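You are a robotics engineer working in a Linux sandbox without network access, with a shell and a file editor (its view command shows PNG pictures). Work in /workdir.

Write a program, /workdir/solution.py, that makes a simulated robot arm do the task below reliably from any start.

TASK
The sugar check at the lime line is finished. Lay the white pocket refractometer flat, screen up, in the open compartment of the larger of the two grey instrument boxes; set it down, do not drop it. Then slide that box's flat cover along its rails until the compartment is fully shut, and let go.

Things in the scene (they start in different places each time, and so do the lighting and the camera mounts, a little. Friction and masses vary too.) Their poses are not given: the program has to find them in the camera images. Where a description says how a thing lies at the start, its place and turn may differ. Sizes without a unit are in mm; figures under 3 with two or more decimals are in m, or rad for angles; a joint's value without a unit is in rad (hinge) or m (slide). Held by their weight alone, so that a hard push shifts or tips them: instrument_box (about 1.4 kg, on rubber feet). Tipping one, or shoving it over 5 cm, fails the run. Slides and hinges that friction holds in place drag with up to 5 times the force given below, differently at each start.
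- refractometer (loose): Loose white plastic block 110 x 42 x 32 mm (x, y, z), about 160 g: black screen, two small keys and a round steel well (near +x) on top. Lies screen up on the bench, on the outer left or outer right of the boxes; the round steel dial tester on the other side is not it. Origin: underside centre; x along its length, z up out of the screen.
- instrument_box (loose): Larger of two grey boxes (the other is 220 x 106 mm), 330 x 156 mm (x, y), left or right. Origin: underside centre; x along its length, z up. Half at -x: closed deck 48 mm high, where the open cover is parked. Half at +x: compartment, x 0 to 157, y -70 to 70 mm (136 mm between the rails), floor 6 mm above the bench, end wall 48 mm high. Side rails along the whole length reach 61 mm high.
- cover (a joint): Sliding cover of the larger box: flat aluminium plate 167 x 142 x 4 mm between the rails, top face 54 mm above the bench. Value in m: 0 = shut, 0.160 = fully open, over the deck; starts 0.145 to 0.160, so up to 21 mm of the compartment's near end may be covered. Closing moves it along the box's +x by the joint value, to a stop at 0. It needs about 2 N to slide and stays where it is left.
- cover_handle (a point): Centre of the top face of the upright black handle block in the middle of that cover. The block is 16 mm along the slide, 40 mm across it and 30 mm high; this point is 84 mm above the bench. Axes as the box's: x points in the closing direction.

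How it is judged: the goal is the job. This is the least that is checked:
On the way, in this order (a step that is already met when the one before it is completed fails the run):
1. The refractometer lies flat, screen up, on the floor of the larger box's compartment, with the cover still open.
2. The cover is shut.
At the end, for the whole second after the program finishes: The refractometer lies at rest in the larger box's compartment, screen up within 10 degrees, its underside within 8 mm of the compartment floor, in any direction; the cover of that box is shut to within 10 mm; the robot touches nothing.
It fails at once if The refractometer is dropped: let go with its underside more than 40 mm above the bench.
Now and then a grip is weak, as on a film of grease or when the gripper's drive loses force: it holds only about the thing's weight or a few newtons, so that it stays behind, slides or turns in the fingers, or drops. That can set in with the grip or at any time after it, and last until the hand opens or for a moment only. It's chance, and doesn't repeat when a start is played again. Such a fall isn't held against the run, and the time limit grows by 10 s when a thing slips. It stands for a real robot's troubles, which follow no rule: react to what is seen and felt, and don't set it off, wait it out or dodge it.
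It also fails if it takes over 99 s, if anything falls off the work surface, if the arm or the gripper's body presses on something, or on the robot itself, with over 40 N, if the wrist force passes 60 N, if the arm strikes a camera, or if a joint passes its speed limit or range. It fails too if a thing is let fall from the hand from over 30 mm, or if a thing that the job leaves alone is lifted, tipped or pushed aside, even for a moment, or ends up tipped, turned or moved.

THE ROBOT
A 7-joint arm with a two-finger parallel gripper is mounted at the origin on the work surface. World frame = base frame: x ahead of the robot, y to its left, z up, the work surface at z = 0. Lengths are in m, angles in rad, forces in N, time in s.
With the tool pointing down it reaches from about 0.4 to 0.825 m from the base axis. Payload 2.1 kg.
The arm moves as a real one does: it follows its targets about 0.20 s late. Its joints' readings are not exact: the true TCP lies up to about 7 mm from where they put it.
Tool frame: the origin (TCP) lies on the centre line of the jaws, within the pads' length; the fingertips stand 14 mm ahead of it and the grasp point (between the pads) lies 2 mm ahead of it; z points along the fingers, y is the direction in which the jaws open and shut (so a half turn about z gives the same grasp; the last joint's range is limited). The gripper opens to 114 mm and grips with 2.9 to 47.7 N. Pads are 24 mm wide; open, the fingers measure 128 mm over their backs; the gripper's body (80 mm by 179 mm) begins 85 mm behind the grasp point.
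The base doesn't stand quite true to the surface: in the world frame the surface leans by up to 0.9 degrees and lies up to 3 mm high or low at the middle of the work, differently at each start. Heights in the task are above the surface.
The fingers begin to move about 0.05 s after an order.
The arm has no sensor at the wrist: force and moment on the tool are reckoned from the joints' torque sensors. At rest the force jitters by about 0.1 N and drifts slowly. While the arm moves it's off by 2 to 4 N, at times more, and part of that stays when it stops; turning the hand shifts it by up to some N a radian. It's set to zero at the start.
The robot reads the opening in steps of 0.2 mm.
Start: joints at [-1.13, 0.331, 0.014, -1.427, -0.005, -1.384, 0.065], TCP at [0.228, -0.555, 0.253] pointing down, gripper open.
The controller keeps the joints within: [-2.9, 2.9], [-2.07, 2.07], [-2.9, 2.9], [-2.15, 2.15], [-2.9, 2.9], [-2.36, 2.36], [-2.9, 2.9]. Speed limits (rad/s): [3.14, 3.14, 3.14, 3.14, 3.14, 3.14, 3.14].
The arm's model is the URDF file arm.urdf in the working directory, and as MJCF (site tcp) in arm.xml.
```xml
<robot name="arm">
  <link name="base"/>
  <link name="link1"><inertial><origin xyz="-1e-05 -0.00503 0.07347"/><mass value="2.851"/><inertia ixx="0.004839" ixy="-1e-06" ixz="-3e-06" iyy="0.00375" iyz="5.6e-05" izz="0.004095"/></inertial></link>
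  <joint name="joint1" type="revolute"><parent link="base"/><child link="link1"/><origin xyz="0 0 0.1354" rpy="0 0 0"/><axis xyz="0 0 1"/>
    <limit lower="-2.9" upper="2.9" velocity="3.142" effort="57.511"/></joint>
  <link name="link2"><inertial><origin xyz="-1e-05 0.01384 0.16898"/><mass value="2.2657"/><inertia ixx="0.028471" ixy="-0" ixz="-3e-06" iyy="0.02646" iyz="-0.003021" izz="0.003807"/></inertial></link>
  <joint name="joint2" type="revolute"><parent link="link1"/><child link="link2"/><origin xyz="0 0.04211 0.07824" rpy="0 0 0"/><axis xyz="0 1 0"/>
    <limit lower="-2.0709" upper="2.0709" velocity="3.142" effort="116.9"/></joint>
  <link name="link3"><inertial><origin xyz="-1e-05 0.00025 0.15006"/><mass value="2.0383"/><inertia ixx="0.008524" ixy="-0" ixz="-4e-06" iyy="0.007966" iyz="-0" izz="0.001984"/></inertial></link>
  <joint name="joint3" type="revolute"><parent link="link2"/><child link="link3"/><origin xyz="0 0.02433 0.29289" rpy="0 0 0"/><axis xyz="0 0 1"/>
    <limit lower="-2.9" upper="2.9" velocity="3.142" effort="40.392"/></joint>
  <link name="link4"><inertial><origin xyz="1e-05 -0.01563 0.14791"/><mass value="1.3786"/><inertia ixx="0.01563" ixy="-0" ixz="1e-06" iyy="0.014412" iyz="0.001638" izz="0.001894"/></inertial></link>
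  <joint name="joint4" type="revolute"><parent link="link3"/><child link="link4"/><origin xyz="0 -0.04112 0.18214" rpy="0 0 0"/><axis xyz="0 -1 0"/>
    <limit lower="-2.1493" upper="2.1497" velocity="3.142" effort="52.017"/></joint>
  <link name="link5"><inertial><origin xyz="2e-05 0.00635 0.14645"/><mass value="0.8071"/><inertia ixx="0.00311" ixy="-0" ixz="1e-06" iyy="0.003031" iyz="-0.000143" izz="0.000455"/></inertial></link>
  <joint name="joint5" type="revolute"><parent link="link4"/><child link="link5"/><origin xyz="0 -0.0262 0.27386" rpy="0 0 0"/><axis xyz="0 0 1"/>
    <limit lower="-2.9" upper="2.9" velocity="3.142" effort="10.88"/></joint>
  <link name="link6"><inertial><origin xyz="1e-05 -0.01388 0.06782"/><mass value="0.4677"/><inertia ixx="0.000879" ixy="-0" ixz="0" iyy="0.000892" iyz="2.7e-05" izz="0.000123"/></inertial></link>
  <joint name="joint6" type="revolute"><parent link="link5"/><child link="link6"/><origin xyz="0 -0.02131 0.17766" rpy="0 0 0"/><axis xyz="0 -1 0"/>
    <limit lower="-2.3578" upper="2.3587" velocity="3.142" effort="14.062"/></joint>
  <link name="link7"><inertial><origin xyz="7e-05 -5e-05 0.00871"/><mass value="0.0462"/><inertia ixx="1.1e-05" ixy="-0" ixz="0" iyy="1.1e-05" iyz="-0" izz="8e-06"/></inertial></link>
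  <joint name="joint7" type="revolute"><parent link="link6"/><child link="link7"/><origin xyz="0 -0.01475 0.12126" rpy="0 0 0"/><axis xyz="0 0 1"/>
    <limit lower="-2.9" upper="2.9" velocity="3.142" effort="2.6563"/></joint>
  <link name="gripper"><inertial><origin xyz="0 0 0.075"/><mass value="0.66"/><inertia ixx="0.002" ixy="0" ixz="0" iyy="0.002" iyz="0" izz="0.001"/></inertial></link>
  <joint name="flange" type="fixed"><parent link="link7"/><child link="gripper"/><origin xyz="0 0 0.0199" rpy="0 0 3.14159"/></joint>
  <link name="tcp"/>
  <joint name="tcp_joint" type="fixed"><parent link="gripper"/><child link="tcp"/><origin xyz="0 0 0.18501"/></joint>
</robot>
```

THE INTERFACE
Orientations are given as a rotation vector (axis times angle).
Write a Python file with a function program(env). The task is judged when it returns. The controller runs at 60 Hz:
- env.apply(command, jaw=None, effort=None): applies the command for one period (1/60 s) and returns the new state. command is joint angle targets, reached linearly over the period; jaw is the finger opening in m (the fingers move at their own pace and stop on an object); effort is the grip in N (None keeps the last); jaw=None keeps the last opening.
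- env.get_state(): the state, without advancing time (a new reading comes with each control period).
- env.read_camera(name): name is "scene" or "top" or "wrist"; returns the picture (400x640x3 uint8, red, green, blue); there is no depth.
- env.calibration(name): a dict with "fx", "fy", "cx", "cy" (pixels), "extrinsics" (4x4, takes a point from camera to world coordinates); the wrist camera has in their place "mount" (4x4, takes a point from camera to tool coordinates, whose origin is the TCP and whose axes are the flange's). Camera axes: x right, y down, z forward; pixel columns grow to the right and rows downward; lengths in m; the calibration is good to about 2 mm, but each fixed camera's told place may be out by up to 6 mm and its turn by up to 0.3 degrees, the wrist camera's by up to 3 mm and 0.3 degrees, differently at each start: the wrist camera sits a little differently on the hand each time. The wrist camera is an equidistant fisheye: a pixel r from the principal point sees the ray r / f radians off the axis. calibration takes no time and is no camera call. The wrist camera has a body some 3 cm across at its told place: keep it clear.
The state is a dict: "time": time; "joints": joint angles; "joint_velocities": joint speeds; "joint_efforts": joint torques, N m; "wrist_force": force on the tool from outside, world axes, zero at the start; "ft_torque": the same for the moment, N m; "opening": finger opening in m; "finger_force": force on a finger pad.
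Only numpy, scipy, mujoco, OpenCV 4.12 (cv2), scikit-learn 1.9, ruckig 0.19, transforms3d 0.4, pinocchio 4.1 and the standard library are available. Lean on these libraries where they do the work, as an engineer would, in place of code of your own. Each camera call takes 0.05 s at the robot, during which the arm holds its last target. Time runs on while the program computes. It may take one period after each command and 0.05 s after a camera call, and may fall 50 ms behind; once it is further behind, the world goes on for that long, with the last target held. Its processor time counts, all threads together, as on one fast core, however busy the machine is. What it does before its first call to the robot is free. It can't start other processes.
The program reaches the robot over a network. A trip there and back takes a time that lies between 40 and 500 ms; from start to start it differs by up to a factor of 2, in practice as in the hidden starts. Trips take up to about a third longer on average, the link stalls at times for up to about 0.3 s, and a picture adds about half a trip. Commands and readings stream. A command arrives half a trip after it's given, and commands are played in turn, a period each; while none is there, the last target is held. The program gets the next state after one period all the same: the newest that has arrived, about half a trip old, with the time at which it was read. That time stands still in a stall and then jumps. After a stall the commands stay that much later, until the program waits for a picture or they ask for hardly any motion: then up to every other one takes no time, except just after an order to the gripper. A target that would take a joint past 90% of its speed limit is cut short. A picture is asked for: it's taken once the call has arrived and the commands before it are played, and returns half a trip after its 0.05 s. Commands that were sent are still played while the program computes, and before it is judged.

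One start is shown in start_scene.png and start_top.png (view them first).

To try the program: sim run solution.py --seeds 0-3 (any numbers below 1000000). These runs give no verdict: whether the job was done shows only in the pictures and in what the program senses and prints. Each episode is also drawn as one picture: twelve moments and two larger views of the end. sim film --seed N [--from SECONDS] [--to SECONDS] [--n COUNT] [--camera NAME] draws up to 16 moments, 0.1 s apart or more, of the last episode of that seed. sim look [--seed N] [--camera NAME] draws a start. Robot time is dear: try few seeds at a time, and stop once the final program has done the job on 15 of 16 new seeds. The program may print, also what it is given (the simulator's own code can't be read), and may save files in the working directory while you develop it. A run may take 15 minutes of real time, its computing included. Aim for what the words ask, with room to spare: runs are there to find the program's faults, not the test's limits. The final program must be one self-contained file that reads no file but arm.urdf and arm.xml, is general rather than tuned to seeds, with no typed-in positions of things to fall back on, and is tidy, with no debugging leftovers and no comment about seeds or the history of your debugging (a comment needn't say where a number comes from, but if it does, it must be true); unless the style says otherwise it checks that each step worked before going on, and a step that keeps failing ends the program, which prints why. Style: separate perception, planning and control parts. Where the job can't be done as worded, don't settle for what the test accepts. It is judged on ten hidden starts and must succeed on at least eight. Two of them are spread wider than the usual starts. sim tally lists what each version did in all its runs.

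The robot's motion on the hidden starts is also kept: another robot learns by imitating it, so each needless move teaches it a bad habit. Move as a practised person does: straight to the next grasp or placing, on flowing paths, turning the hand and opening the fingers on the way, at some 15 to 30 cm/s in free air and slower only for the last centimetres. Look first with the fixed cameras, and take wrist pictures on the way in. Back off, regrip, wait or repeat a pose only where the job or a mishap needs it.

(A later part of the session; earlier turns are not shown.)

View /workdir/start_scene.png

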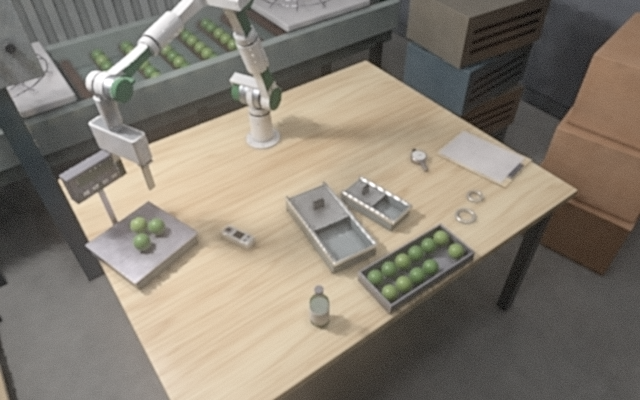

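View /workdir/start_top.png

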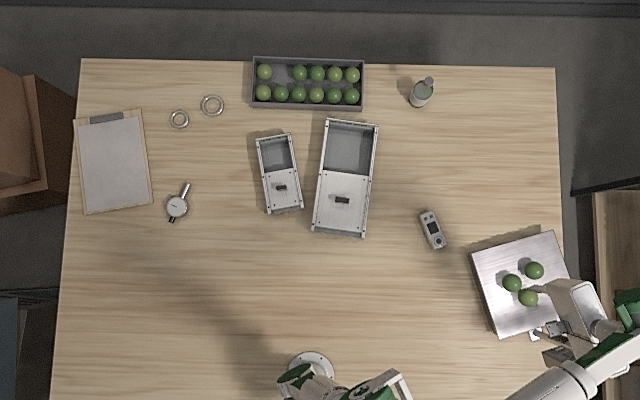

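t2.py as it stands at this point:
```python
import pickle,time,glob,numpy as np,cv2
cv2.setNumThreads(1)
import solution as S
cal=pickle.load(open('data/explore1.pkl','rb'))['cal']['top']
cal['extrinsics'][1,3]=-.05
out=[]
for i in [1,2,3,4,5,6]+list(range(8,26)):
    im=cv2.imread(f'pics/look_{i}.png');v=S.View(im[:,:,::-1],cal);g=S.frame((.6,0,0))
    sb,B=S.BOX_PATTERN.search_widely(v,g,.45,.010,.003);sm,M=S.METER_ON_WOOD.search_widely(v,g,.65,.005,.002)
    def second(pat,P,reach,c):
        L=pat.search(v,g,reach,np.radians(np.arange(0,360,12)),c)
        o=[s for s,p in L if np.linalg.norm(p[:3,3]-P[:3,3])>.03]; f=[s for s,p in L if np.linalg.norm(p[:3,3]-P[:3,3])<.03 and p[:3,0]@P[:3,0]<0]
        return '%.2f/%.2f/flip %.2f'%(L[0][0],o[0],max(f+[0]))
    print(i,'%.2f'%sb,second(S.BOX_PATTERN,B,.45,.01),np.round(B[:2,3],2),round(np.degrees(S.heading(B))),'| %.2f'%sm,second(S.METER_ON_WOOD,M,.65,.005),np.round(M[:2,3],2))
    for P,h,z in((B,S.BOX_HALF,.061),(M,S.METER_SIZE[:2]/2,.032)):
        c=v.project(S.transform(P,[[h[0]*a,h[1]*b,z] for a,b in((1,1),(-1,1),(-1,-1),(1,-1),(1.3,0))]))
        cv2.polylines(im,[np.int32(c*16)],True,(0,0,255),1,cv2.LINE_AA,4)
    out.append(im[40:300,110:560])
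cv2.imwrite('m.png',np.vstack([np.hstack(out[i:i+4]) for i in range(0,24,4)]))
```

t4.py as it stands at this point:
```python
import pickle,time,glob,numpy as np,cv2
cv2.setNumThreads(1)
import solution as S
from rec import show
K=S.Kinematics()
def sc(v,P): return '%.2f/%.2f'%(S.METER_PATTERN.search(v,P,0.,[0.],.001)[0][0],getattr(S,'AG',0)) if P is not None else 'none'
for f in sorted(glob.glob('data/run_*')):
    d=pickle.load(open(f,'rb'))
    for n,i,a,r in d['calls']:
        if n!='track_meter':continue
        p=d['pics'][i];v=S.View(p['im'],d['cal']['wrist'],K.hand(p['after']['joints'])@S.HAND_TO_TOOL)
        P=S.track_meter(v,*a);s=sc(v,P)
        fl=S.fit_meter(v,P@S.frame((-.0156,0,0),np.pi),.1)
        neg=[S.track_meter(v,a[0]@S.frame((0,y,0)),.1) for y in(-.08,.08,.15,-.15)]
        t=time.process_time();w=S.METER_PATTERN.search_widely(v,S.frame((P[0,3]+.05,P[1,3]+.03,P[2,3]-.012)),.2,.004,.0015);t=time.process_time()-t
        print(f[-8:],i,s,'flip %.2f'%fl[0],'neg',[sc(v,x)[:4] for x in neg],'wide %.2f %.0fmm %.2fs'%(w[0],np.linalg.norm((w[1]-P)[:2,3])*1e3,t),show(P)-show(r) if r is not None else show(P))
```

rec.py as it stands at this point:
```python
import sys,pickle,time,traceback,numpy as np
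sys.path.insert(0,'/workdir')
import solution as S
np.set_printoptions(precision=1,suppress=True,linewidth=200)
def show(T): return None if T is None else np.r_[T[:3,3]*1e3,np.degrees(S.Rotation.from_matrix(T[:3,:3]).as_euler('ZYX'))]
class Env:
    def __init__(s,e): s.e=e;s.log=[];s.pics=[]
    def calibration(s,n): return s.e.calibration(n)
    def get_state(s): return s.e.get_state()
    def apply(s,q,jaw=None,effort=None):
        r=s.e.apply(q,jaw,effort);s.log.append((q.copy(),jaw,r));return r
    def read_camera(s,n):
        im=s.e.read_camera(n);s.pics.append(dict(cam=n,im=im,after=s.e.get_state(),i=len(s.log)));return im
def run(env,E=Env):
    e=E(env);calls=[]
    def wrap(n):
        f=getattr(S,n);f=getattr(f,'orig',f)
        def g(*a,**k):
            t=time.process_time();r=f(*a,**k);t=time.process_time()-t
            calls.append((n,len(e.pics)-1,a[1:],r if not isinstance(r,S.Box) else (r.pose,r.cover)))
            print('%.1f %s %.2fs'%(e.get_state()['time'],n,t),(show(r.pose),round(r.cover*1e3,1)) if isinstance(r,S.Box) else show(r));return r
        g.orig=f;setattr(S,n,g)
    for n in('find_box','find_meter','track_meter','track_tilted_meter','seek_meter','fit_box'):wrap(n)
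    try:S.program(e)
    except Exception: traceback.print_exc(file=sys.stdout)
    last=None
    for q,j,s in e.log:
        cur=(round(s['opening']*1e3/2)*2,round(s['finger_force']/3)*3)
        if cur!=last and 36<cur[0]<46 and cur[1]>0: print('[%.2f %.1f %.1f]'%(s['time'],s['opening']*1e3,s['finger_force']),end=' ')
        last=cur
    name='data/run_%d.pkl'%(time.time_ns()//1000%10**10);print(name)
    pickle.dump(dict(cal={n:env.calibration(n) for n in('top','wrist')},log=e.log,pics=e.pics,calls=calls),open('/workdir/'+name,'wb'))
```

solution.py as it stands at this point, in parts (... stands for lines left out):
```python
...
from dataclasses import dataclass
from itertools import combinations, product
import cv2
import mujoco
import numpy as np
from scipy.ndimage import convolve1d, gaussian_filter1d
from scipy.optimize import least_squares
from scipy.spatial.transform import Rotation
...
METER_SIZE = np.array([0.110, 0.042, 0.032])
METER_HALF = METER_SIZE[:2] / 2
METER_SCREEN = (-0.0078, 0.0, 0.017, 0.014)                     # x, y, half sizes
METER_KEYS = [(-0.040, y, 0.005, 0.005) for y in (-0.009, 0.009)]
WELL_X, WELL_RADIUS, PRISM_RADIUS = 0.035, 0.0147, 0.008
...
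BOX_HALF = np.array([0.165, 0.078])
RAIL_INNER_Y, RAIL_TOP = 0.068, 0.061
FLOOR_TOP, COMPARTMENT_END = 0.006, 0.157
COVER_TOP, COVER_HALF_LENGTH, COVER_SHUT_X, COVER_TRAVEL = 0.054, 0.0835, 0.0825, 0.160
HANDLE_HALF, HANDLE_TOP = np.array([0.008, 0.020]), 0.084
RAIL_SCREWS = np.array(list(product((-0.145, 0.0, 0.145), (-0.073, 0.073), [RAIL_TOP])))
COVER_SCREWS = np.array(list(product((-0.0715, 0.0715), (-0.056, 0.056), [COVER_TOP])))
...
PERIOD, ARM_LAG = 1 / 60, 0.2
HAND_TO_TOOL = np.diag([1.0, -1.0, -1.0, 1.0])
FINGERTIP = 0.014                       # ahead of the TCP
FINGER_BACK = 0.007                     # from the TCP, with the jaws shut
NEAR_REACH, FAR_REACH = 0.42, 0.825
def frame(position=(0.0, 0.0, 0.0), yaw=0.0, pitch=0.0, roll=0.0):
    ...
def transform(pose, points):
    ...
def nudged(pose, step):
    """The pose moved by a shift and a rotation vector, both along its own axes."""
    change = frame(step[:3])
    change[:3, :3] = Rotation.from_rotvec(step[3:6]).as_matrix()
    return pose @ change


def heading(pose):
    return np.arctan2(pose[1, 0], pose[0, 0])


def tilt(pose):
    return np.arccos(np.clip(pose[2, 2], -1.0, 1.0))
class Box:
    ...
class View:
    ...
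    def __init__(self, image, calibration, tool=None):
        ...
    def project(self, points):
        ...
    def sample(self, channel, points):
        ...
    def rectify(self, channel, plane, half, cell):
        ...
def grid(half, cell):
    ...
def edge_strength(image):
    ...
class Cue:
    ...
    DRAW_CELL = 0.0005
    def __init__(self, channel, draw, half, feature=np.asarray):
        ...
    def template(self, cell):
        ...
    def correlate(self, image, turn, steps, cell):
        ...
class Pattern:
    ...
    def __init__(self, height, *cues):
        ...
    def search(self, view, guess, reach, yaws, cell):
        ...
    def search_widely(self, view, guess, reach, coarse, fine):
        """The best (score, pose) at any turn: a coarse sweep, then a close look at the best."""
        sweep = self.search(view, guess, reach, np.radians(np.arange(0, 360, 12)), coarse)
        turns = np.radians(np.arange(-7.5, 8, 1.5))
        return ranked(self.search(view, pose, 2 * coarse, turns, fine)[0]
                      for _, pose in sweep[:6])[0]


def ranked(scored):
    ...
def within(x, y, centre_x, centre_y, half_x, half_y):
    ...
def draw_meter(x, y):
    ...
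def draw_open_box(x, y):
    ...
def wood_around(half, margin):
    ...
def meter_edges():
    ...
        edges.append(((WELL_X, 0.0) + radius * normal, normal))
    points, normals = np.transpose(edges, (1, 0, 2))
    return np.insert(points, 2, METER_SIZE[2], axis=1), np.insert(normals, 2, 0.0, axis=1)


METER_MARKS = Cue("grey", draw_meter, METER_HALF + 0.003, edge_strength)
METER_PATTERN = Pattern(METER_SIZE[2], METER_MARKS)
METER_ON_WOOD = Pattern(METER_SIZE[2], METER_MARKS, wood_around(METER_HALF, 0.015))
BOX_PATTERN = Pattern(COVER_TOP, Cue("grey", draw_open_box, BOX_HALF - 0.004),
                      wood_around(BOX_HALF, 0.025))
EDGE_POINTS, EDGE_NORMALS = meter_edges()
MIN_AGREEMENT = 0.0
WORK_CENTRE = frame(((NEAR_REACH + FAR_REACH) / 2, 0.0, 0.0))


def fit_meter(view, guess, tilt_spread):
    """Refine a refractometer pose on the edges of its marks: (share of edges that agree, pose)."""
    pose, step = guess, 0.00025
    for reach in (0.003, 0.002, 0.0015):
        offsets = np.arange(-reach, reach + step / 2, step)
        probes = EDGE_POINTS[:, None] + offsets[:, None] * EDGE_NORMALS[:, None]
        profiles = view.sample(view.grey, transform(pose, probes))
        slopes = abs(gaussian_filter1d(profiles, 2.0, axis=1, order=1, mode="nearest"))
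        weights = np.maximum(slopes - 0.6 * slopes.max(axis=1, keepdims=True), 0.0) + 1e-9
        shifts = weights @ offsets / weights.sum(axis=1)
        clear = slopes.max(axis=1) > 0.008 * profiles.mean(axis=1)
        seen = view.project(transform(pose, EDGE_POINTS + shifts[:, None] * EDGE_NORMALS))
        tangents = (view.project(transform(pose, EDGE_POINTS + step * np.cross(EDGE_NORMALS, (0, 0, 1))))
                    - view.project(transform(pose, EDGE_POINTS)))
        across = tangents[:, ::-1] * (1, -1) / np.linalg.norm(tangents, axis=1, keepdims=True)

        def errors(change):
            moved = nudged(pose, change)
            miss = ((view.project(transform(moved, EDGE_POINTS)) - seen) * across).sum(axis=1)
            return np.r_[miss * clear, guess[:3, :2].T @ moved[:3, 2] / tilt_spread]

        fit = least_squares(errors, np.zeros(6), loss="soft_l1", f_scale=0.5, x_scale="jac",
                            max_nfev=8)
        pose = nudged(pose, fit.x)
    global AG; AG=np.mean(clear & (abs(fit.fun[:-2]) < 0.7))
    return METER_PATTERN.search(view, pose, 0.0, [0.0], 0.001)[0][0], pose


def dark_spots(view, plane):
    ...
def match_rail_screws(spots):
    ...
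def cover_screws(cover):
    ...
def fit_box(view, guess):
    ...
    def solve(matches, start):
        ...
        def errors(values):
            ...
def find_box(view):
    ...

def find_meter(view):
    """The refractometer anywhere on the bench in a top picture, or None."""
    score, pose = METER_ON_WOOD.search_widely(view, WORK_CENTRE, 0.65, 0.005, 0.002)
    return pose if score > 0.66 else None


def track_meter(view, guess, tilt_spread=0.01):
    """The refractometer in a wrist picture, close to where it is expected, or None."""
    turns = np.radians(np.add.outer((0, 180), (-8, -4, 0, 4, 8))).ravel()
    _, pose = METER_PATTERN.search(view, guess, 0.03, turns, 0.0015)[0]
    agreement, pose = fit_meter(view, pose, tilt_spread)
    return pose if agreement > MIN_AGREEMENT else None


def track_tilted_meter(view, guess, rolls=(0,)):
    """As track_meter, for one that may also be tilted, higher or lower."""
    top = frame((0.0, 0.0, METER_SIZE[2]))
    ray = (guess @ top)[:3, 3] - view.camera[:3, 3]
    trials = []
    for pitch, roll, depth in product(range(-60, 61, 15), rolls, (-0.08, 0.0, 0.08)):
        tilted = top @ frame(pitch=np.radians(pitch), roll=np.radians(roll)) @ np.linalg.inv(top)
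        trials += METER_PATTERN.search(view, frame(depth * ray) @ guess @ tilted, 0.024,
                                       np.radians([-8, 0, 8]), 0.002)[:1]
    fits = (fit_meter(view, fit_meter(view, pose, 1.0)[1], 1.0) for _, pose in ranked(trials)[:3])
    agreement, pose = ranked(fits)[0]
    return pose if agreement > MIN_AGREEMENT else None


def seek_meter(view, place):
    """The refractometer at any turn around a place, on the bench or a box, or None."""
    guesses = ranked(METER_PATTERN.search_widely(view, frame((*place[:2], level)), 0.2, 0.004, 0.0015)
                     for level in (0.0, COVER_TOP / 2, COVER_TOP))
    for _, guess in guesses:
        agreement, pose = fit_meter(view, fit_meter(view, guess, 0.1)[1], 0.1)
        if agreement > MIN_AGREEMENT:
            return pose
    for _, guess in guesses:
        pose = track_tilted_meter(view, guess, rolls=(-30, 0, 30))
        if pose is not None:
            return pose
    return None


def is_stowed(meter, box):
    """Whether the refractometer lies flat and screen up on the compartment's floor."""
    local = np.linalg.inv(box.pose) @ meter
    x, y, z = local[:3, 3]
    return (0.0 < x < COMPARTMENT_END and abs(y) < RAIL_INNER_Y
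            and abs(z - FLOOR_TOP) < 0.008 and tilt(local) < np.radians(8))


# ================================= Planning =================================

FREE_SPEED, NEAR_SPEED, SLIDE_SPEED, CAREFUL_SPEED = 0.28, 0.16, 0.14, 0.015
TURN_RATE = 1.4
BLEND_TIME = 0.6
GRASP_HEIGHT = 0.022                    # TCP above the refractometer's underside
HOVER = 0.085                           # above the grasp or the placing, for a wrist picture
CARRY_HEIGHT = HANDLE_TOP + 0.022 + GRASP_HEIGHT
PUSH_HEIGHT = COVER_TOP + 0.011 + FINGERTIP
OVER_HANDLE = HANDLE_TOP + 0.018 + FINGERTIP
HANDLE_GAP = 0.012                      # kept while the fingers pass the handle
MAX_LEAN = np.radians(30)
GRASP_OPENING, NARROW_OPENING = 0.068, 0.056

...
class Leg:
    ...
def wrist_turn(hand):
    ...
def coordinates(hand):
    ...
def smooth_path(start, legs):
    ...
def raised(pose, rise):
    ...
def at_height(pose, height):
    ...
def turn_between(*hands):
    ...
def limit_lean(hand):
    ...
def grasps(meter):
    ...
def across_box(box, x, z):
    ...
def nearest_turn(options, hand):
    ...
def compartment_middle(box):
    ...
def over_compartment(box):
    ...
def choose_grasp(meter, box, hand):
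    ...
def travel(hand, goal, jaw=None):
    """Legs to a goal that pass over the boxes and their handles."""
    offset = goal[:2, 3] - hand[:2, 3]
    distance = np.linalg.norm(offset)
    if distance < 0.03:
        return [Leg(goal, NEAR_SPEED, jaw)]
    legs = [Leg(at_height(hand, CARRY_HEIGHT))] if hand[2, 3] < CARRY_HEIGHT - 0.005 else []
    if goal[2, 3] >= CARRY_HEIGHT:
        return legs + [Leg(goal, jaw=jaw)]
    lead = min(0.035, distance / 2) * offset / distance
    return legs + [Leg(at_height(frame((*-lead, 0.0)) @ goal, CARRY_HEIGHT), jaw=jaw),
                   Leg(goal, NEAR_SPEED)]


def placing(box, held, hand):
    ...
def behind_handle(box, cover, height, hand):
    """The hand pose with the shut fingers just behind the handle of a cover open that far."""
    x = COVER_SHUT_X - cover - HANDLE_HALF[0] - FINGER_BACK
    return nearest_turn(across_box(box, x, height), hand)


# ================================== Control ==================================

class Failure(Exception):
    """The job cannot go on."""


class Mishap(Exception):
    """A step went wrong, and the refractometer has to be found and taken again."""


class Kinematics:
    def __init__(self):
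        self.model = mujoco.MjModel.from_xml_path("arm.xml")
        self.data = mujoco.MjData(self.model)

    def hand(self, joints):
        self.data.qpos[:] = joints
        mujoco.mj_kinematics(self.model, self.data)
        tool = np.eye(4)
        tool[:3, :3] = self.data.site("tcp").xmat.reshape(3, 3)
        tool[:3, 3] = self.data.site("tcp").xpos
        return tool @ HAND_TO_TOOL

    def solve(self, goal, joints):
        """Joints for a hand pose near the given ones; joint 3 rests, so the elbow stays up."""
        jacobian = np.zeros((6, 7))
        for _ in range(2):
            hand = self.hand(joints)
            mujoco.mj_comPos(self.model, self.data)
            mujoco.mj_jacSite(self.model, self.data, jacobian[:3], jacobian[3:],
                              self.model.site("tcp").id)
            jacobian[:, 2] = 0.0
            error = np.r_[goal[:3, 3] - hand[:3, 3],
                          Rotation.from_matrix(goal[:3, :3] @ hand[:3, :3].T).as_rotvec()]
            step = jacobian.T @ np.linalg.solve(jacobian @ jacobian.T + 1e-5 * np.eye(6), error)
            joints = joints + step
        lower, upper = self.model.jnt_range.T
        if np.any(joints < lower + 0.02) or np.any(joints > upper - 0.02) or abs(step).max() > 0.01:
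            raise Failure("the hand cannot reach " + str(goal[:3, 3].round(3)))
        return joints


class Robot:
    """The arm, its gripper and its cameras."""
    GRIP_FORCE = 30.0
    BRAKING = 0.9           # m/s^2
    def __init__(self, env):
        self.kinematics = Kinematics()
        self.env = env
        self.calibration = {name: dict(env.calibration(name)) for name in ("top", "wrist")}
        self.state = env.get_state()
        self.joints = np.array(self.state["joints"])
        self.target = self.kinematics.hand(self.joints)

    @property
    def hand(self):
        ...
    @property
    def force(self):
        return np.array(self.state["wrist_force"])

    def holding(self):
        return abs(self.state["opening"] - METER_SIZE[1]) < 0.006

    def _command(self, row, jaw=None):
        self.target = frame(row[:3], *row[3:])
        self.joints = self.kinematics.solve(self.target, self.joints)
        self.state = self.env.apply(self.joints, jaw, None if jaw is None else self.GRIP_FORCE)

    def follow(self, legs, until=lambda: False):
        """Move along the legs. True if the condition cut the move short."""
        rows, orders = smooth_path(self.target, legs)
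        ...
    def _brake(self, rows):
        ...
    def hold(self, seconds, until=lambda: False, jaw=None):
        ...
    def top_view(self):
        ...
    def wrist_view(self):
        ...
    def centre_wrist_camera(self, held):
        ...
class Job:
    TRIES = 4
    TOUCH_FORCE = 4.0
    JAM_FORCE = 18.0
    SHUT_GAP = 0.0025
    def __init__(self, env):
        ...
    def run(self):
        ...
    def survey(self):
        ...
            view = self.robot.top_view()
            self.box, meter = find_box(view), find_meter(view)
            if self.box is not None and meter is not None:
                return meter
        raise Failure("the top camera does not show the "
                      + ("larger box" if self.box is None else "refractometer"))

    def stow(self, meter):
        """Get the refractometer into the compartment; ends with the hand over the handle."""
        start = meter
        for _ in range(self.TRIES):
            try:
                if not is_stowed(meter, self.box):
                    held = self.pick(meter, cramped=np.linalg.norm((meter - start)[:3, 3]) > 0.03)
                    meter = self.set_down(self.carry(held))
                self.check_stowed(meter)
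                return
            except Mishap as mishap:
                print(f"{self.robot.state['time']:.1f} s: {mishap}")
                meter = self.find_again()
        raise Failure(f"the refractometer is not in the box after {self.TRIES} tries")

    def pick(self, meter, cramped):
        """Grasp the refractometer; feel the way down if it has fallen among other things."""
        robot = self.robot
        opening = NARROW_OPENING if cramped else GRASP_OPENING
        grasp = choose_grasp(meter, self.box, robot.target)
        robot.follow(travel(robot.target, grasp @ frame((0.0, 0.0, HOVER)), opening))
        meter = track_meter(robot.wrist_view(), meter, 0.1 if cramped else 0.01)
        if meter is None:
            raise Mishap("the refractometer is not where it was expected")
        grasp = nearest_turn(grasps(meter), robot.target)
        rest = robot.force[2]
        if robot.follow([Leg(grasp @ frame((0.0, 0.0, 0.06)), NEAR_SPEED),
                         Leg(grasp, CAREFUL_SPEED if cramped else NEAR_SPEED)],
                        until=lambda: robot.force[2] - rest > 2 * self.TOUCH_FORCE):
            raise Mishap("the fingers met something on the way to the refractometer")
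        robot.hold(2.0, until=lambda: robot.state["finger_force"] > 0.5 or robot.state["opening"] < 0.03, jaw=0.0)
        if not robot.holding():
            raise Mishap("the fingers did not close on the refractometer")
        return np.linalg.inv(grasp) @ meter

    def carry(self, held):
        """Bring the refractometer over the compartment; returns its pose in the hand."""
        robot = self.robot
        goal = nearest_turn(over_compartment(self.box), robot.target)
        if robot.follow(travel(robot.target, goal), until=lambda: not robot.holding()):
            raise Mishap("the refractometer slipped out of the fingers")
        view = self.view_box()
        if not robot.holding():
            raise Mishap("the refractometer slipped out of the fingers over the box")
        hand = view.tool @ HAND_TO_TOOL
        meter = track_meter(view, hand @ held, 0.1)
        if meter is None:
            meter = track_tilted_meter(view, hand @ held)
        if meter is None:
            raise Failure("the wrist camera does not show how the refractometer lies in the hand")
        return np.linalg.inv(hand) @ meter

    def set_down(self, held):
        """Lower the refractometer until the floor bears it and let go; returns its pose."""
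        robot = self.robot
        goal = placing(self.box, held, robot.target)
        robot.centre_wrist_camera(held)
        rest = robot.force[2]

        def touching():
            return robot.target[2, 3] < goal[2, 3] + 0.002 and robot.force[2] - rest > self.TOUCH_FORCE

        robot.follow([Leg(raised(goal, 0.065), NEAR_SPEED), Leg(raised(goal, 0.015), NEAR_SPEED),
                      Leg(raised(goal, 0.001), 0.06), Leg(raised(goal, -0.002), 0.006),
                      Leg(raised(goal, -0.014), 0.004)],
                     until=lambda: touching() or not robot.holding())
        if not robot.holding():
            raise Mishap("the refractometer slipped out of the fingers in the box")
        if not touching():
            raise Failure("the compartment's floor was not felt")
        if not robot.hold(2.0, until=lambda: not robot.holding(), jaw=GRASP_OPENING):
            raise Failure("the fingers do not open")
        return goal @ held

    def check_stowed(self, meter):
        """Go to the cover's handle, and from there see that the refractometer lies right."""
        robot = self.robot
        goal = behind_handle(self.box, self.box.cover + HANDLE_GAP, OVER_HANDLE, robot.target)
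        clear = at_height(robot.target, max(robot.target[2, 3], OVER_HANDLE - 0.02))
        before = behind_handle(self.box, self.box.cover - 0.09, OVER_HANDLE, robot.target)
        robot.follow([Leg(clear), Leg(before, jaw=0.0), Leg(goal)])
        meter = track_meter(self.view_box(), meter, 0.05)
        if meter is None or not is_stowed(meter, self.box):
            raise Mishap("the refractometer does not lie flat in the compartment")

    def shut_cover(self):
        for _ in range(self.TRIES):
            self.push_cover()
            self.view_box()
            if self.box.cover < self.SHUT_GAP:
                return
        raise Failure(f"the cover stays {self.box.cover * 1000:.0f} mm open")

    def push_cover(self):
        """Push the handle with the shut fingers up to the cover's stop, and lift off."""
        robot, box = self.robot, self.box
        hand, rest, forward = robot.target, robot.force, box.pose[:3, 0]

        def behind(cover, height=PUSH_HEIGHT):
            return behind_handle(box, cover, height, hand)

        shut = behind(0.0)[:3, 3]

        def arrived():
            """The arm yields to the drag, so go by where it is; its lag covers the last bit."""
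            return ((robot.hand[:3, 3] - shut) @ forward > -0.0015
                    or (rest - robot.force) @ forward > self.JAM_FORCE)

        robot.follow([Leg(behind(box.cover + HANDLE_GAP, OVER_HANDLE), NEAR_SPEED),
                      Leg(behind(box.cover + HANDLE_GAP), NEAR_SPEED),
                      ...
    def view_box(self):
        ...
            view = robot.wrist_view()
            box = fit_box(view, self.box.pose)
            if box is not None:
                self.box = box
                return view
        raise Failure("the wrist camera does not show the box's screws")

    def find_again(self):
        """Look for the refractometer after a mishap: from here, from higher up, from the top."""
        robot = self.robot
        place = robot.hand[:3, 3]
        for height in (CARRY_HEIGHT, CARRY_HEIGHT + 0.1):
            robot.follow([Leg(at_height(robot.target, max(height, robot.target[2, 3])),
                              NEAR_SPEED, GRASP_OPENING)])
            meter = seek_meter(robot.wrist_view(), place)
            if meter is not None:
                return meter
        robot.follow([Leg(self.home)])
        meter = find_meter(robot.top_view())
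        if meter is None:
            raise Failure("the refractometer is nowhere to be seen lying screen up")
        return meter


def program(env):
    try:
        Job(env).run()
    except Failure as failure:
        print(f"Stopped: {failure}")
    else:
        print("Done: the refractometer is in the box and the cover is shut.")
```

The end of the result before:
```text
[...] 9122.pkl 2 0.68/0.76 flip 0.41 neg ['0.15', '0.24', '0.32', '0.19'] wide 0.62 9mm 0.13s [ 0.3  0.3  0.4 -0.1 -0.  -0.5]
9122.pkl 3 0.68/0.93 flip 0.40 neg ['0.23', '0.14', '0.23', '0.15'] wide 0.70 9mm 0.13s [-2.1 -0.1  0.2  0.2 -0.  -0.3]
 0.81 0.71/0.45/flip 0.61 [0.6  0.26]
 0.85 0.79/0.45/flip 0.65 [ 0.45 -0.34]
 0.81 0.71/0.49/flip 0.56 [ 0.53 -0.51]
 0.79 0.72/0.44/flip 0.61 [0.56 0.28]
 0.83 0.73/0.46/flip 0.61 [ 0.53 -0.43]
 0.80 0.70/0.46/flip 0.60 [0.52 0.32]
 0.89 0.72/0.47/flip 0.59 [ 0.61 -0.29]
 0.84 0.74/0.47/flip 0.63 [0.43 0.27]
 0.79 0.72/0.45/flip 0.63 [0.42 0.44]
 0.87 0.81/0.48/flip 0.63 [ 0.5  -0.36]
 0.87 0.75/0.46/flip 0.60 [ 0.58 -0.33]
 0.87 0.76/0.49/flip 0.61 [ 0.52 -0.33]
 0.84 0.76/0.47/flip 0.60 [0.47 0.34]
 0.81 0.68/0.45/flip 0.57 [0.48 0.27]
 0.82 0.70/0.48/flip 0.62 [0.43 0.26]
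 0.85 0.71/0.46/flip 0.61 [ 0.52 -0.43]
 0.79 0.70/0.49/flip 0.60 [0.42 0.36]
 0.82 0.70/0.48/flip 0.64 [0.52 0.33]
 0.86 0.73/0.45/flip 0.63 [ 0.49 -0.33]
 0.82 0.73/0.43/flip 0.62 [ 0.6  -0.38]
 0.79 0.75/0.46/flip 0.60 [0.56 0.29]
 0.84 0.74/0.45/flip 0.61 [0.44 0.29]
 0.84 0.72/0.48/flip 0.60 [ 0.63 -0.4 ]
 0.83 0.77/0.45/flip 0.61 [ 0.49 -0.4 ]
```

```bash
cd /workdir; python3 - <<'E'
s=open('solution.py').read()
def rep(a,b):
    global s
    assert a in s,a
    s=s.replace(a,b,1)
rep("""    global AG; AG=np.mean(clear & (abs(fit.fun[:-2]) < 0.7))
    return METER_PATTERN.search(view, pose, 0.0, [0.0], 0.001)[0][0], pose""","""    agreeing = np.mean(clear & (abs(fit.fun[:-2]) < 0.9))
    likeness = METER_PATTERN.search(view, pose, 0.0, [0.0], 0.001)[0][0]
    return (agreeing + likeness) / 2, pose""")
rep("(share of edges that agree, pose)","(quality up to 1, pose)")
s=s.replace("MIN_AGREEMENT = 0.0","MIN_QUALITY = 0.66").replace("MIN_AGREEMENT","MIN_QUALITY").replace("agreement, pose","quality, pose").replace("if agreement >","if quality >")
rep("score > 0.66 else","score > 0.6 else")
rep("METER_ON_WOOD =","""METER_SHADING = Pattern(METER_SIZE[2], Cue("grey", draw_meter, METER_HALF - 0.002))
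METER_ON_WOOD =""")
a=s.index("def seek_meter(");b=s.index("def is_stowed(")
s=s[:a]+'''def seek_meter(view, place):
    """The refractometer at any turn around a place, on the bench or on a box, or None."""
    guesses = []
    for pattern, level in product((METER_PATTERN, METER_SHADING), (0.0, COVER_TOP / 2, COVER_TOP)):
        _, guess = pattern.search_widely(view, frame((*place[:2], level)), 0.15, 0.003, 0.0015)
        guesses.append(fit_meter(view, fit_meter(view, guess, 0.1)[1], 0.1))
        if guesses[-1][0] > MIN_QUALITY:
            return guesses[-1][1]
        guesses[-1] = guesses[-1][0], guess
    for _, guess in ranked(guesses)[:4]:
        pose = track_tilted_meter(view, guess, rolls=(-30, 0, 30))
        if pose is not None:
            return pose
    return None


'''.replace("""        guesses.append(fit_meter(view, fit_meter(view, guess, 0.1)[1], 0.1))
        if guesses[-1][0] > MIN_QUALITY:
            return guesses[-1][1]
        guesses[-1] = guesses[-1][0], guess
""","""        quality, pose = fit_meter(view, fit_meter(view, guess, 0.1)[1], 0.1)
        if quality > MIN_QUALITY:
            return pose
        guesses.append((quality, guess))
""")+s[b:]
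rep("np.radians(np.arange(0, 360, 12)), coarse","np.radians(np.arange(0, 360, 10)), coarse")
rep("np.radians(np.arange(-7.5, 8, 1.5))","np.radians(np.arange(-6, 6.1, 1.5))")
rep("HANDLE_TOP + 0.022 + GRASP","HANDLE_TOP + 0.026 + GRASP")
rep("GRIP_FORCE = 30.0","GRIP_FORCE = 18.0")
rep('''and the refractometer has to be found and taken again."""
''','''and the refractometer has to be looked for around a place."""

    def __init__(self, message, near):
        super().__init__(message)
        self.place = near[:3, 3]
''')
rep('''    def _command(''','''    def grip(self):
        """Close the fingers. True if they press with about the force that was ordered."""
        self.hold(2.0, jaw=0.0,
                  until=lambda: self.state["finger_force"] > 0.5 or self.state["opening"] < 0.01)
        return self.hold(0.3, until=lambda: self.state["finger_force"] > self.GRIP_FORCE / 2)

    def release(self, opening):
        if not self.hold(2.0, jaw=opening, until=lambda: self.state["opening"] > METER_SIZE[1] + 0.006):
            raise Failure("the fingers do not open")

    def _command(''')
a=s.index("    def stow(self");b=s.index("    def shut_cover(")
s=s[:a]+'''    def stow(self, meter):
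        """Get the refractometer into the compartment; ends with the hand over the handle."""
        start = meter
        for _ in range(self.TRIES):
            try:
                if not is_stowed(meter, self.box):
                    held = self.pick(meter, fallen=distance(meter, start) > 0.03)
                    meter = self.deliver(held)
                self.check_stowed(meter)
                return
            except Mishap as mishap:
                print(f"At {self.robot.state['time']:.1f} s {mishap}.")
                meter = self.find_again(mishap.place)
        raise Failure(f"the refractometer is not in the box after {self.TRIES} tries")

    def pick(self, meter, fallen):
        """Grasp the refractometer and return its pose in the hand.

        One that has fallen may lie close to other things, so the fingers feel their way to it.
        """
        robot = self.robot
        opening = NARROW_OPENING if fallen else GRASP_OPENING
        grasp = choose_grasp(meter, self.box, robot.target)
        if distance(robot.target, grasp) > 0.04:
            robot.follow(travel(robot.target, grasp @ frame((0.0, 0.0, HOVER)), opening))
            seen = track_meter(robot.wrist_view(), meter, 0.1 if fallen else 0.01)
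            if seen is None:
                raise Mishap("the refractometer is not where it was expected", meter)
            meter, grasp = seen, nearest_turn(grasps(seen), robot.target)
        rest = robot.force[2]
        if robot.follow([Leg(grasp @ frame((0.0, 0.0, 0.06)), NEAR_SPEED, opening),
                         Leg(grasp, CAREFUL_SPEED if fallen else NEAR_SPEED)],
                        until=lambda: robot.force[2] - rest > self.BUMP_FORCE):
            raise Mishap("the fingers met something on the way to the refractometer", meter)
        for _ in range(self.TRIES):
            firm = robot.grip()
            if not robot.holding():
                raise Mishap("the fingers did not close on the refractometer", meter)
            if firm:
                return np.linalg.inv(grasp) @ meter
            robot.release(opening)
        raise Failure("the grip stays weak")

    def deliver(self, held):
        """Put the held refractometer into the compartment; returns where it should now lie."""
        for _ in range(self.TRIES):
            held = self.carry(held)
            goal = placing(self.box, held, self.robot.target)
            if self.lower(goal):
                self.robot.centre_wrist_camera(held)
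                self.robot.release(GRASP_OPENING)
                return frame((goal @ held)[:3, 3], heading(goal @ held))
        raise Failure("the refractometer does not reach the compartment's floor")

    def carry(self, held):
        """Bring the refractometer over the compartment and see how it now lies in the hand."""
        robot = self.robot
        goal = nearest_turn(over_compartment(self.box), robot.target)
        robot.follow(travel(robot.target, goal), until=lambda: not robot.holding())
        self.check_holding()
        view = self.view_box()
        self.check_holding()
        hand = view.tool @ HAND_TO_TOOL
        meter = track_meter(view, hand @ held, 0.1)
        if meter is None:
            meter = track_tilted_meter(view, hand @ held)
        if meter is None:
            raise Failure("the wrist camera does not show how the refractometer lies in the hand")
        return np.linalg.inv(hand) @ meter

    def lower(self, goal):
        """Go down until something bears the refractometer. True if that is the floor."""
        robot = self.robot
        rest = robot.force[2]

        def above():
            return robot.hand[2, 3] - goal[2, 3]

        def stop():
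            limit = self.TOUCH_FORCE if above() < 0.003 else self.BUMP_FORCE
            return robot.force[2] - rest > limit or not robot.holding()

        touched = robot.follow([Leg(raised(goal, 0.065), NEAR_SPEED),
                                Leg(raised(goal, 0.015), NEAR_SPEED),
                                Leg(raised(goal, 0.001), 0.06), Leg(raised(goal, -0.002), 0.006),
                                Leg(raised(goal, -0.014), 0.004)], until=stop)
        self.check_holding()
        return touched and above() < 0.025

    def check_holding(self):
        if not self.robot.holding():
            raise Mishap("the refractometer slipped out of the fingers", self.robot.last_hold)

    def check_stowed(self, meter):
        """Go to the cover's handle, and from there see that the refractometer lies right."""
        robot, box = self.robot, self.box
        clear = at_height(robot.target, max(robot.target[2, 3], OVER_HANDLE - 0.02))
        before, goal = (behind_handle(box, box.cover + past, OVER_HANDLE, robot.target)
                        for past in (-0.09, HANDLE_GAP))
        robot.follow([Leg(clear), Leg(before, jaw=0.0), Leg(goal)])
        seen = track_meter(self.view_box(), meter, 0.05)
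        if seen is None or not is_stowed(seen, self.box):
            raise Mishap("the refractometer is not seen lying flat in the compartment", meter)

'''+s[b:]
rep("    JAM_FORCE","    BUMP_FORCE = 8.0\n    JAM_FORCE")
rep("def heading(",'''def distance(pose, other):
    """How far apart two poses are, seen from above."""
    return np.linalg.norm(pose[:2, 3] - other[:2, 3])


def heading(''')
rep("""    offset = goal[:2, 3] - hand[:2, 3]
    distance = np.linalg.norm(offset)
    if distance < 0.03:""","""    way = distance(hand, goal)
    if way < 0.03:""")
rep("min(0.035, distance / 2) * offset / distance","min(0.035 / way, 0.5) * (goal[:2, 3] - hand[:2, 3])")
rep("""        self.target = self.kinematics.hand(self.joints)
""","""        self.target = self.kinematics.hand(self.joints)
        self.last_hold = self.target        # where the hand was when it last held something
""")
rep("""self.GRIP_FORCE)

    def follow""","""self.GRIP_FORCE)
        if self.holding():
            self.last_hold = self.hand

    def follow""")
a=s.index("    def find_again(");b=s.index("def program(")
s=s[:a]+'''    def find_again(self, place):
        """Look for the refractometer: from over a place, from higher up, with the top camera."""
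        robot = self.robot
        robot.hold(PERIOD, jaw=NARROW_OPENING)
        look = frame((*place[:2], CARRY_HEIGHT + 0.02), heading(robot.target))
        for pose in (look, raised(look, 0.1)):
            robot.follow(travel(robot.target, pose))
            meter = seek_meter(robot.wrist_view(), place)
            if meter is not None:
                return meter
        robot.follow([Leg(self.home)])
        meter = find_meter(robot.top_view())
        if meter is None:
            raise Failure("the refractometer is nowhere to be seen lying screen up")
        return meter


'''+s[b:]
open('solution.py','w').write(s)
E
cat > t4.py <<'E'
import pickle,time,glob,numpy as np,cv2,sys
cv2.setNumThreads(1)
import solution as S
from rec import show
K=S.Kinematics()
for f in sys.argv[1:] or sorted(glob.glob('data/run_*')):
    d=pickle.load(open(f,'rb'));o=[]
    for n,i,a,r in d['calls']:
        if n!='track_meter':continue
        p=d['pics'][i];v=S.View(p['im'],d['cal']['wrist'],K.hand(p['after']['joints'])@S.HAND_TO_TOOL)
        P=S.track_meter(v,*a)
        if P is None: o.append('NONE');continue
        q=S.fit_meter(v,P,.1)[0];fl=S.fit_meter(v,P@S.frame((-.0156,0,0),np.pi),.1)
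        t=time.process_time();w=S.seek_meter(v,P[:3,3]+(.05,.03,0)) if P[2,3]<.06 else None;t=time.process_time()-t
        o.append('q %.2f flip %.2f'%(q,fl[0])+(' seek %.1fmm %.1fs'%(np.linalg.norm((w-P)[:3,3])*1e3,t) if w is not None else ''))
    print(f[-8:],' | '.join(o))
E
python3 t4.py;  python3 t2.py | cut -d'|' -f2 | sort | head -3
```

```text
5527.pkl q 0.87 flip 0.54 seek 1.7mm 0.2s | q 0.84 flip 0.48 | q 0.82 flip 0.52 seek 0.3mm 0.2s
1833.pkl q 0.85 flip 0.55 seek 2.4mm 0.2s | q 0.78 flip 0.46 | q 0.82 flip 0.50 seek 0.4mm 0.2s
8097.pkl q 0.86 flip 0.57 seek 0.9mm 0.2s | q 0.81 flip 0.50 | q 0.82 flip 0.51 seek 0.1mm 0.2s
5957.pkl q 0.82 flip 0.53 seek 1.7mm 0.2s | q 0.82 flip 0.47 | q 0.84 flip 0.51 seek 0.1mm 0.2s
2887.pkl q 0.88 flip 0.57 seek 0.7mm 0.2s | q 0.80 flip 0.50 | q 0.83 flip 0.51 seek 0.2mm 0.1s
2353.pkl q 0.89 flip 0.55 seek 1.8mm 0.2s | q 0.82 flip 0.47 | q 0.75 flip 0.48 seek 0.2mm 0.2s
3198.pkl q 0.87 flip 0.55 seek 0.4mm 0.2s | q 0.78 flip 0.47 | q 0.83 flip 0.53 seek 0.2mm 0.2s
9122.pkl q 0.90 flip 0.53 seek 0.6mm 0.2s | q 0.78 flip 0.48 | q 0.84 flip 0.53 seek 0.1mm 0.2s
 0.79 0.70/0.49/flip 0.60 [0.42 0.36]
 0.79 0.72/0.44/flip 0.61 [0.56 0.28]
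 0.79 0.72/0.45/flip 0.63 [0.42 0.43]
```

```bash
cd /workdir; sed -i 's/^MIN_QUALITY = 0.66/MIN_QUALITY = 0.64/' solution.py; cat >> rec.py <<'E'

def dropper(cond):
    K=S.Kinematics()
    class D(Env):
        n=None;t0=None
        def apply(s,q,jaw=None,effort=None):
            st=s.e.get_state()
            if s.t0 is None and st['finger_force']>5 and st['opening']>.03: s.t0=K.hand(q)[:3,3]
            if s.t0 is not None and s.n is None and cond(K.hand(q)[:3,3],s.t0): s.n=0;jaw=.046;print('DROP at',st['time'],K.hand(q)[:3,3]*1e3)
            elif s.n is not None and s.n<100:
                s.n+=1
                if s.n==20: jaw=0.;s.n=100
            return Env.apply(s,q,jaw,effort)
    return D
E
mk(){ printf 'import sys\nsys.path.insert(0,"/workdir")\nimport rec\ndef program(env): rec.run(env,rec.dropper(lambda p,p0: %s))\n' "$2" > $1; }
mk dropa.py "p[2]>p0[2]+.002"; mk dropb.py "p[1]<.37"; mk dropc.py "p[1]>-.15"; mk dropd.py "p[1]>-.13"
sim run dropa.py --seeds 10; sim run dropb.py --seeds 8; sim run dropc.py --seeds 9; sim run dropd.py --seeds 4
```

```text
seed 10: ran (21.51 s, 0.98 s of it while the program computed)
  peaks (forces smoothed over 0.04 s; joint_speed as a share of its limit): {'wrist_N': 6.54, 'joint_speed': 0.31}
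  printed:
    0.3 find_box 0.13s (array([539.1,  45.2,   0. ,  -7. ,   0. ,   0. ]), 160.0)
    0.8 find_meter 0.56s [ 563.6 -282.     0.   114.     0.     0. ]
    3.6 track_meter 0.04s [ 567.8 -287.5   -1.1  112.7   -0.1   -0. ]
    DROP at 5.3833 [ 567.9 -287.6   23. ]
    At 6.3 s the refractometer slipped out of the fingers.
    7.7 seek_meter 0.15s [ 569.6 -286.7   -2.3  112.5   -0.5   -1. ]
    12.3 fit_box 0.04s (array([548.8,  37.8,   1.1,  -7.7,   0.1,   0.5]), np.float64(157.1))
    12.4 track_meter 0.03s [621.5  34.5  92.7  82.9  -0.    1.9]
    16.1 fit_box 0.03s (array([546.1,  39.1,   1.2,  -7.7,   0.4,   0.7]), np.float64(155.8))
    16.2 track_meter 0.04s [631.6  27.8   6.2  81.7  -0.3  -0.9]
    20.1 fit_box 0.03s (array([546.9,  38.3,   1.2,  -7.6,   0.5,   0.6]), np.float64(-0.4))
    Done: the refractometer is in the box and the cover is shut.
    [5.22 42.0 17.9] [5.57 42.2 3.6] [9.57 42.2 18.0] [14.09 42.3 5.4] data/run_4805306454.pkl
seed 10 drawn, picture: /workdir/pics/film_12_10.png
1 run
seed 8: ran (23.17 s, 5.58 s of it while the program computed)
  peaks (forces smoothed over 0.04 s; joint_speed as a share of its limit): {'wrist_N': 2.34, 'joint_speed': 0.29}
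  printed:
    0.3 find_box 0.13s (array([556.8, 206.4,   0. ,   6. ,   0. ,   0. ]), 160.0)
    0.9 find_meter 0.57s [405.9 478.    0.   68.5   0.    0. ]
    5.9 track_meter 0.03s [409.9 476.9  -1.1  67.2   0.1   0. ]
    DROP at 8.6667 [504.8 367.9 132. ]
    At 9.5 s the refractometer slipped out of the fingers.
    12.0 track_tilted_meter 0.39s None
    12.4 track_tilted_meter 0.40s None
    12.8 track_tilted_meter 0.43s None
    13.2 track_tilted_meter 0.40s None
    13.2 seek_meter 2.33s None
    16.0 track_tilted_meter 0.41s None
    16.4 track_tilted_meter 0.41s None
    16.7 track_tilted_meter 0.43s None
    17.1 track_tilted_meter 0.41s None
    17.1 seek_meter 2.38s None
    21.8 find_meter 0.57s None
    Stopped: the refractometer is nowhere to be seen lying screen up
    [7.45 42.0 18.0] [8.87 42.0 1.9] data/run_4839190893.pkl
seed 8 drawn, picture: /workdir/pics/film_13_8.png
1 run
seed 9: ran (60.87 s, 20.72 s of it while the program computed)
  peaks (forces smoothed over 0.04 s; joint_speed as a share of its limit): {'wrist_N': 2.82, 'joint_speed': 0.36}
  printed:
    0.3 find_box 0.12s (array([509.8, -63.3,   0. ,   6. ,   0. ,   0. ]), 160.0)
    0.9 find_meter 0.55s [ 512.9 -326.     0.    63.     0.     0. ]
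    3.6 track_meter 0.03s [ 505.9 -335.2    0.3   61.9   -0.    -0. ]
    DROP at 6.5917 [ 563.3 -145.6  132. ]
    At 7.3 s the refractometer slipped out of the fingers.
    9.7 track_tilted_meter 0.40s None
    10.1 track_tilted_meter 0.41s None
    10.5 track_tilted_meter 0.41s None
    10.9 track_tilted_meter 0.43s None
    10.9 seek_meter 2.41s None
    13.8 track_tilted_meter 0.41s None
    14.2 track_tilted_meter 0.42s None
    14.6 track_tilted_meter 0.42s None
    15.0 track_tilted_meter 0.41s None
    15.0 seek_meter 2.35s None
    18.5 find_meter 0.54s [ 551.8 -239.3    0.    81.5    0.     0. ]
    21.5 track_meter 0.04s None
    At 21.5 s the refractometer is not where it was expected.
    24.0 track_tilted_meter 0.41s None
    24.4 track_tilted_meter 0.44s None
    24.8 track_tilted_meter 0.44s None
    25.2 track_tilted_meter 0.42s None
    25.2 seek_meter 2.43s None
    28.0 track_tilted_meter 0.44s None
    28.4 track_tilted_meter 0.45s None
    28.8 track_tilted_meter 0.39s None
    29.1 track_tilted_meter 0.39s None
    29.1 seek_meter 2.39s None
    32.2 find_meter 0.57s [ 551.9 -239.4    0.    80.     0.     0. ]
    35.1 track_meter 0.04s None
    At 35.1 s the refractometer is not where it was expected.
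    37.7 track_tilted_meter 0.42s None
    38.1 track_tilted_meter 0.41s None
    38.5 track_tilted_meter 0.41s None
    38.9 track_tilted_meter 0.46s None
    38.9 seek_meter 2.45s None
    41.5 track_tilted_meter 0.43s None
    42.0 track_tilted_meter 0.48s None
    42.4 track_tilted_meter 0.41s None
    42.7 track_tilted_meter 0.40s None
    42.7 seek_meter 2.44s None
    45.8 find_meter 0.55s [ 551.8 -239.3    0.   -98.5    0.     0. ]
    48.7 track_meter 0.04s None
    At 48.7 s the refractometer is not where it was expected.
    51.1 track_tilted_meter 0.44s None
    51.5 track_tilted_meter 0.44s None
    51.9 track_tilted_meter 0.44s None
    52.3 track_tilted_meter 0.45s None
    52.3 seek_meter 2.50s None
    55.2 track_tilted_meter 0.41s None
    55.6 track_tilted_meter 0.42s None
    56.0 track_tilted_meter 0.41s None
    56.4 track_tilted_meter 0.39s None
    56.4 seek_meter 2.32s None
    59.4 find_meter 0.54s [ 551.9 -239.4    0.    80.     0.     0. ]
    Stopped: the refractometer is not in the box after 4 tries
    [5.19 42.0 17.7] [6.83 42.2 2.3] data/run_4925017437.pkl
seed 9 drawn, picture: /workdir/pics/film_14_9.png
1 run
seed 4: ran (27.84 s, 1.08 s of it while the program computed)
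  peaks (forces smoothed over 0.04 s; joint_speed as a share of its limit): {'wrist_N': 8.68, 'joint_speed': 0.4}
  printed:
    0.3 find_box 0.13s (array([544.2,  57.5,   0. ,  -8.5,   0. ,   0. ]), 160.0)
    0.9 find_meter 0.59s [ 524.8 -425.1    0.    58.5    0.     0. ]
    3.3 track_meter 0.03s [ 527.4 -433.1    0.7   58.3   -0.1    0.1]
    DROP at 6.8667 [ 589.2 -129.4  132. ]
    At 7.7 s the refractometer slipped out of the fingers.
    9.5 seek_meter 0.33s [ 588.2 -134.2   49.1   73.    -2.9    3.3]
    10.9 track_meter 0.04s [ 587.5 -134.5   49.1   72.7   -4.8    3.7]
    18.1 fit_box 0.03s (array([551.3,  50.2,   1.3,  -9.1,   0. ,   0.2]), np.float64(159.9))
    18.2 track_meter 0.03s [625.1  45.2  93.1  81.5   0.7  -0.9]
    22.2 fit_box 0.03s (array([549.9,  51.3,   0.7,  -9. ,   0.4,   0.1]), np.float64(158.7))
    22.3 track_meter 0.03s [634.   36.9   4.7  80.4  -0.2  -0.5]
    26.5 fit_box 0.03s (array([550.7,  50.3,   1.4,  -8.9,   0.5,   0.1]), np.float64(-0.3))
    Done: the refractometer is in the box and the cover is shut.
    [5.05 42.0 18.0] [15.99 42.5 1.9] [16.01 42.2 17.8] [20.14 42.3 4.2] data/run_4964414785.pkl
seed 4 drawn, picture: /workdir/pics/film_15_4.png
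1 run
```

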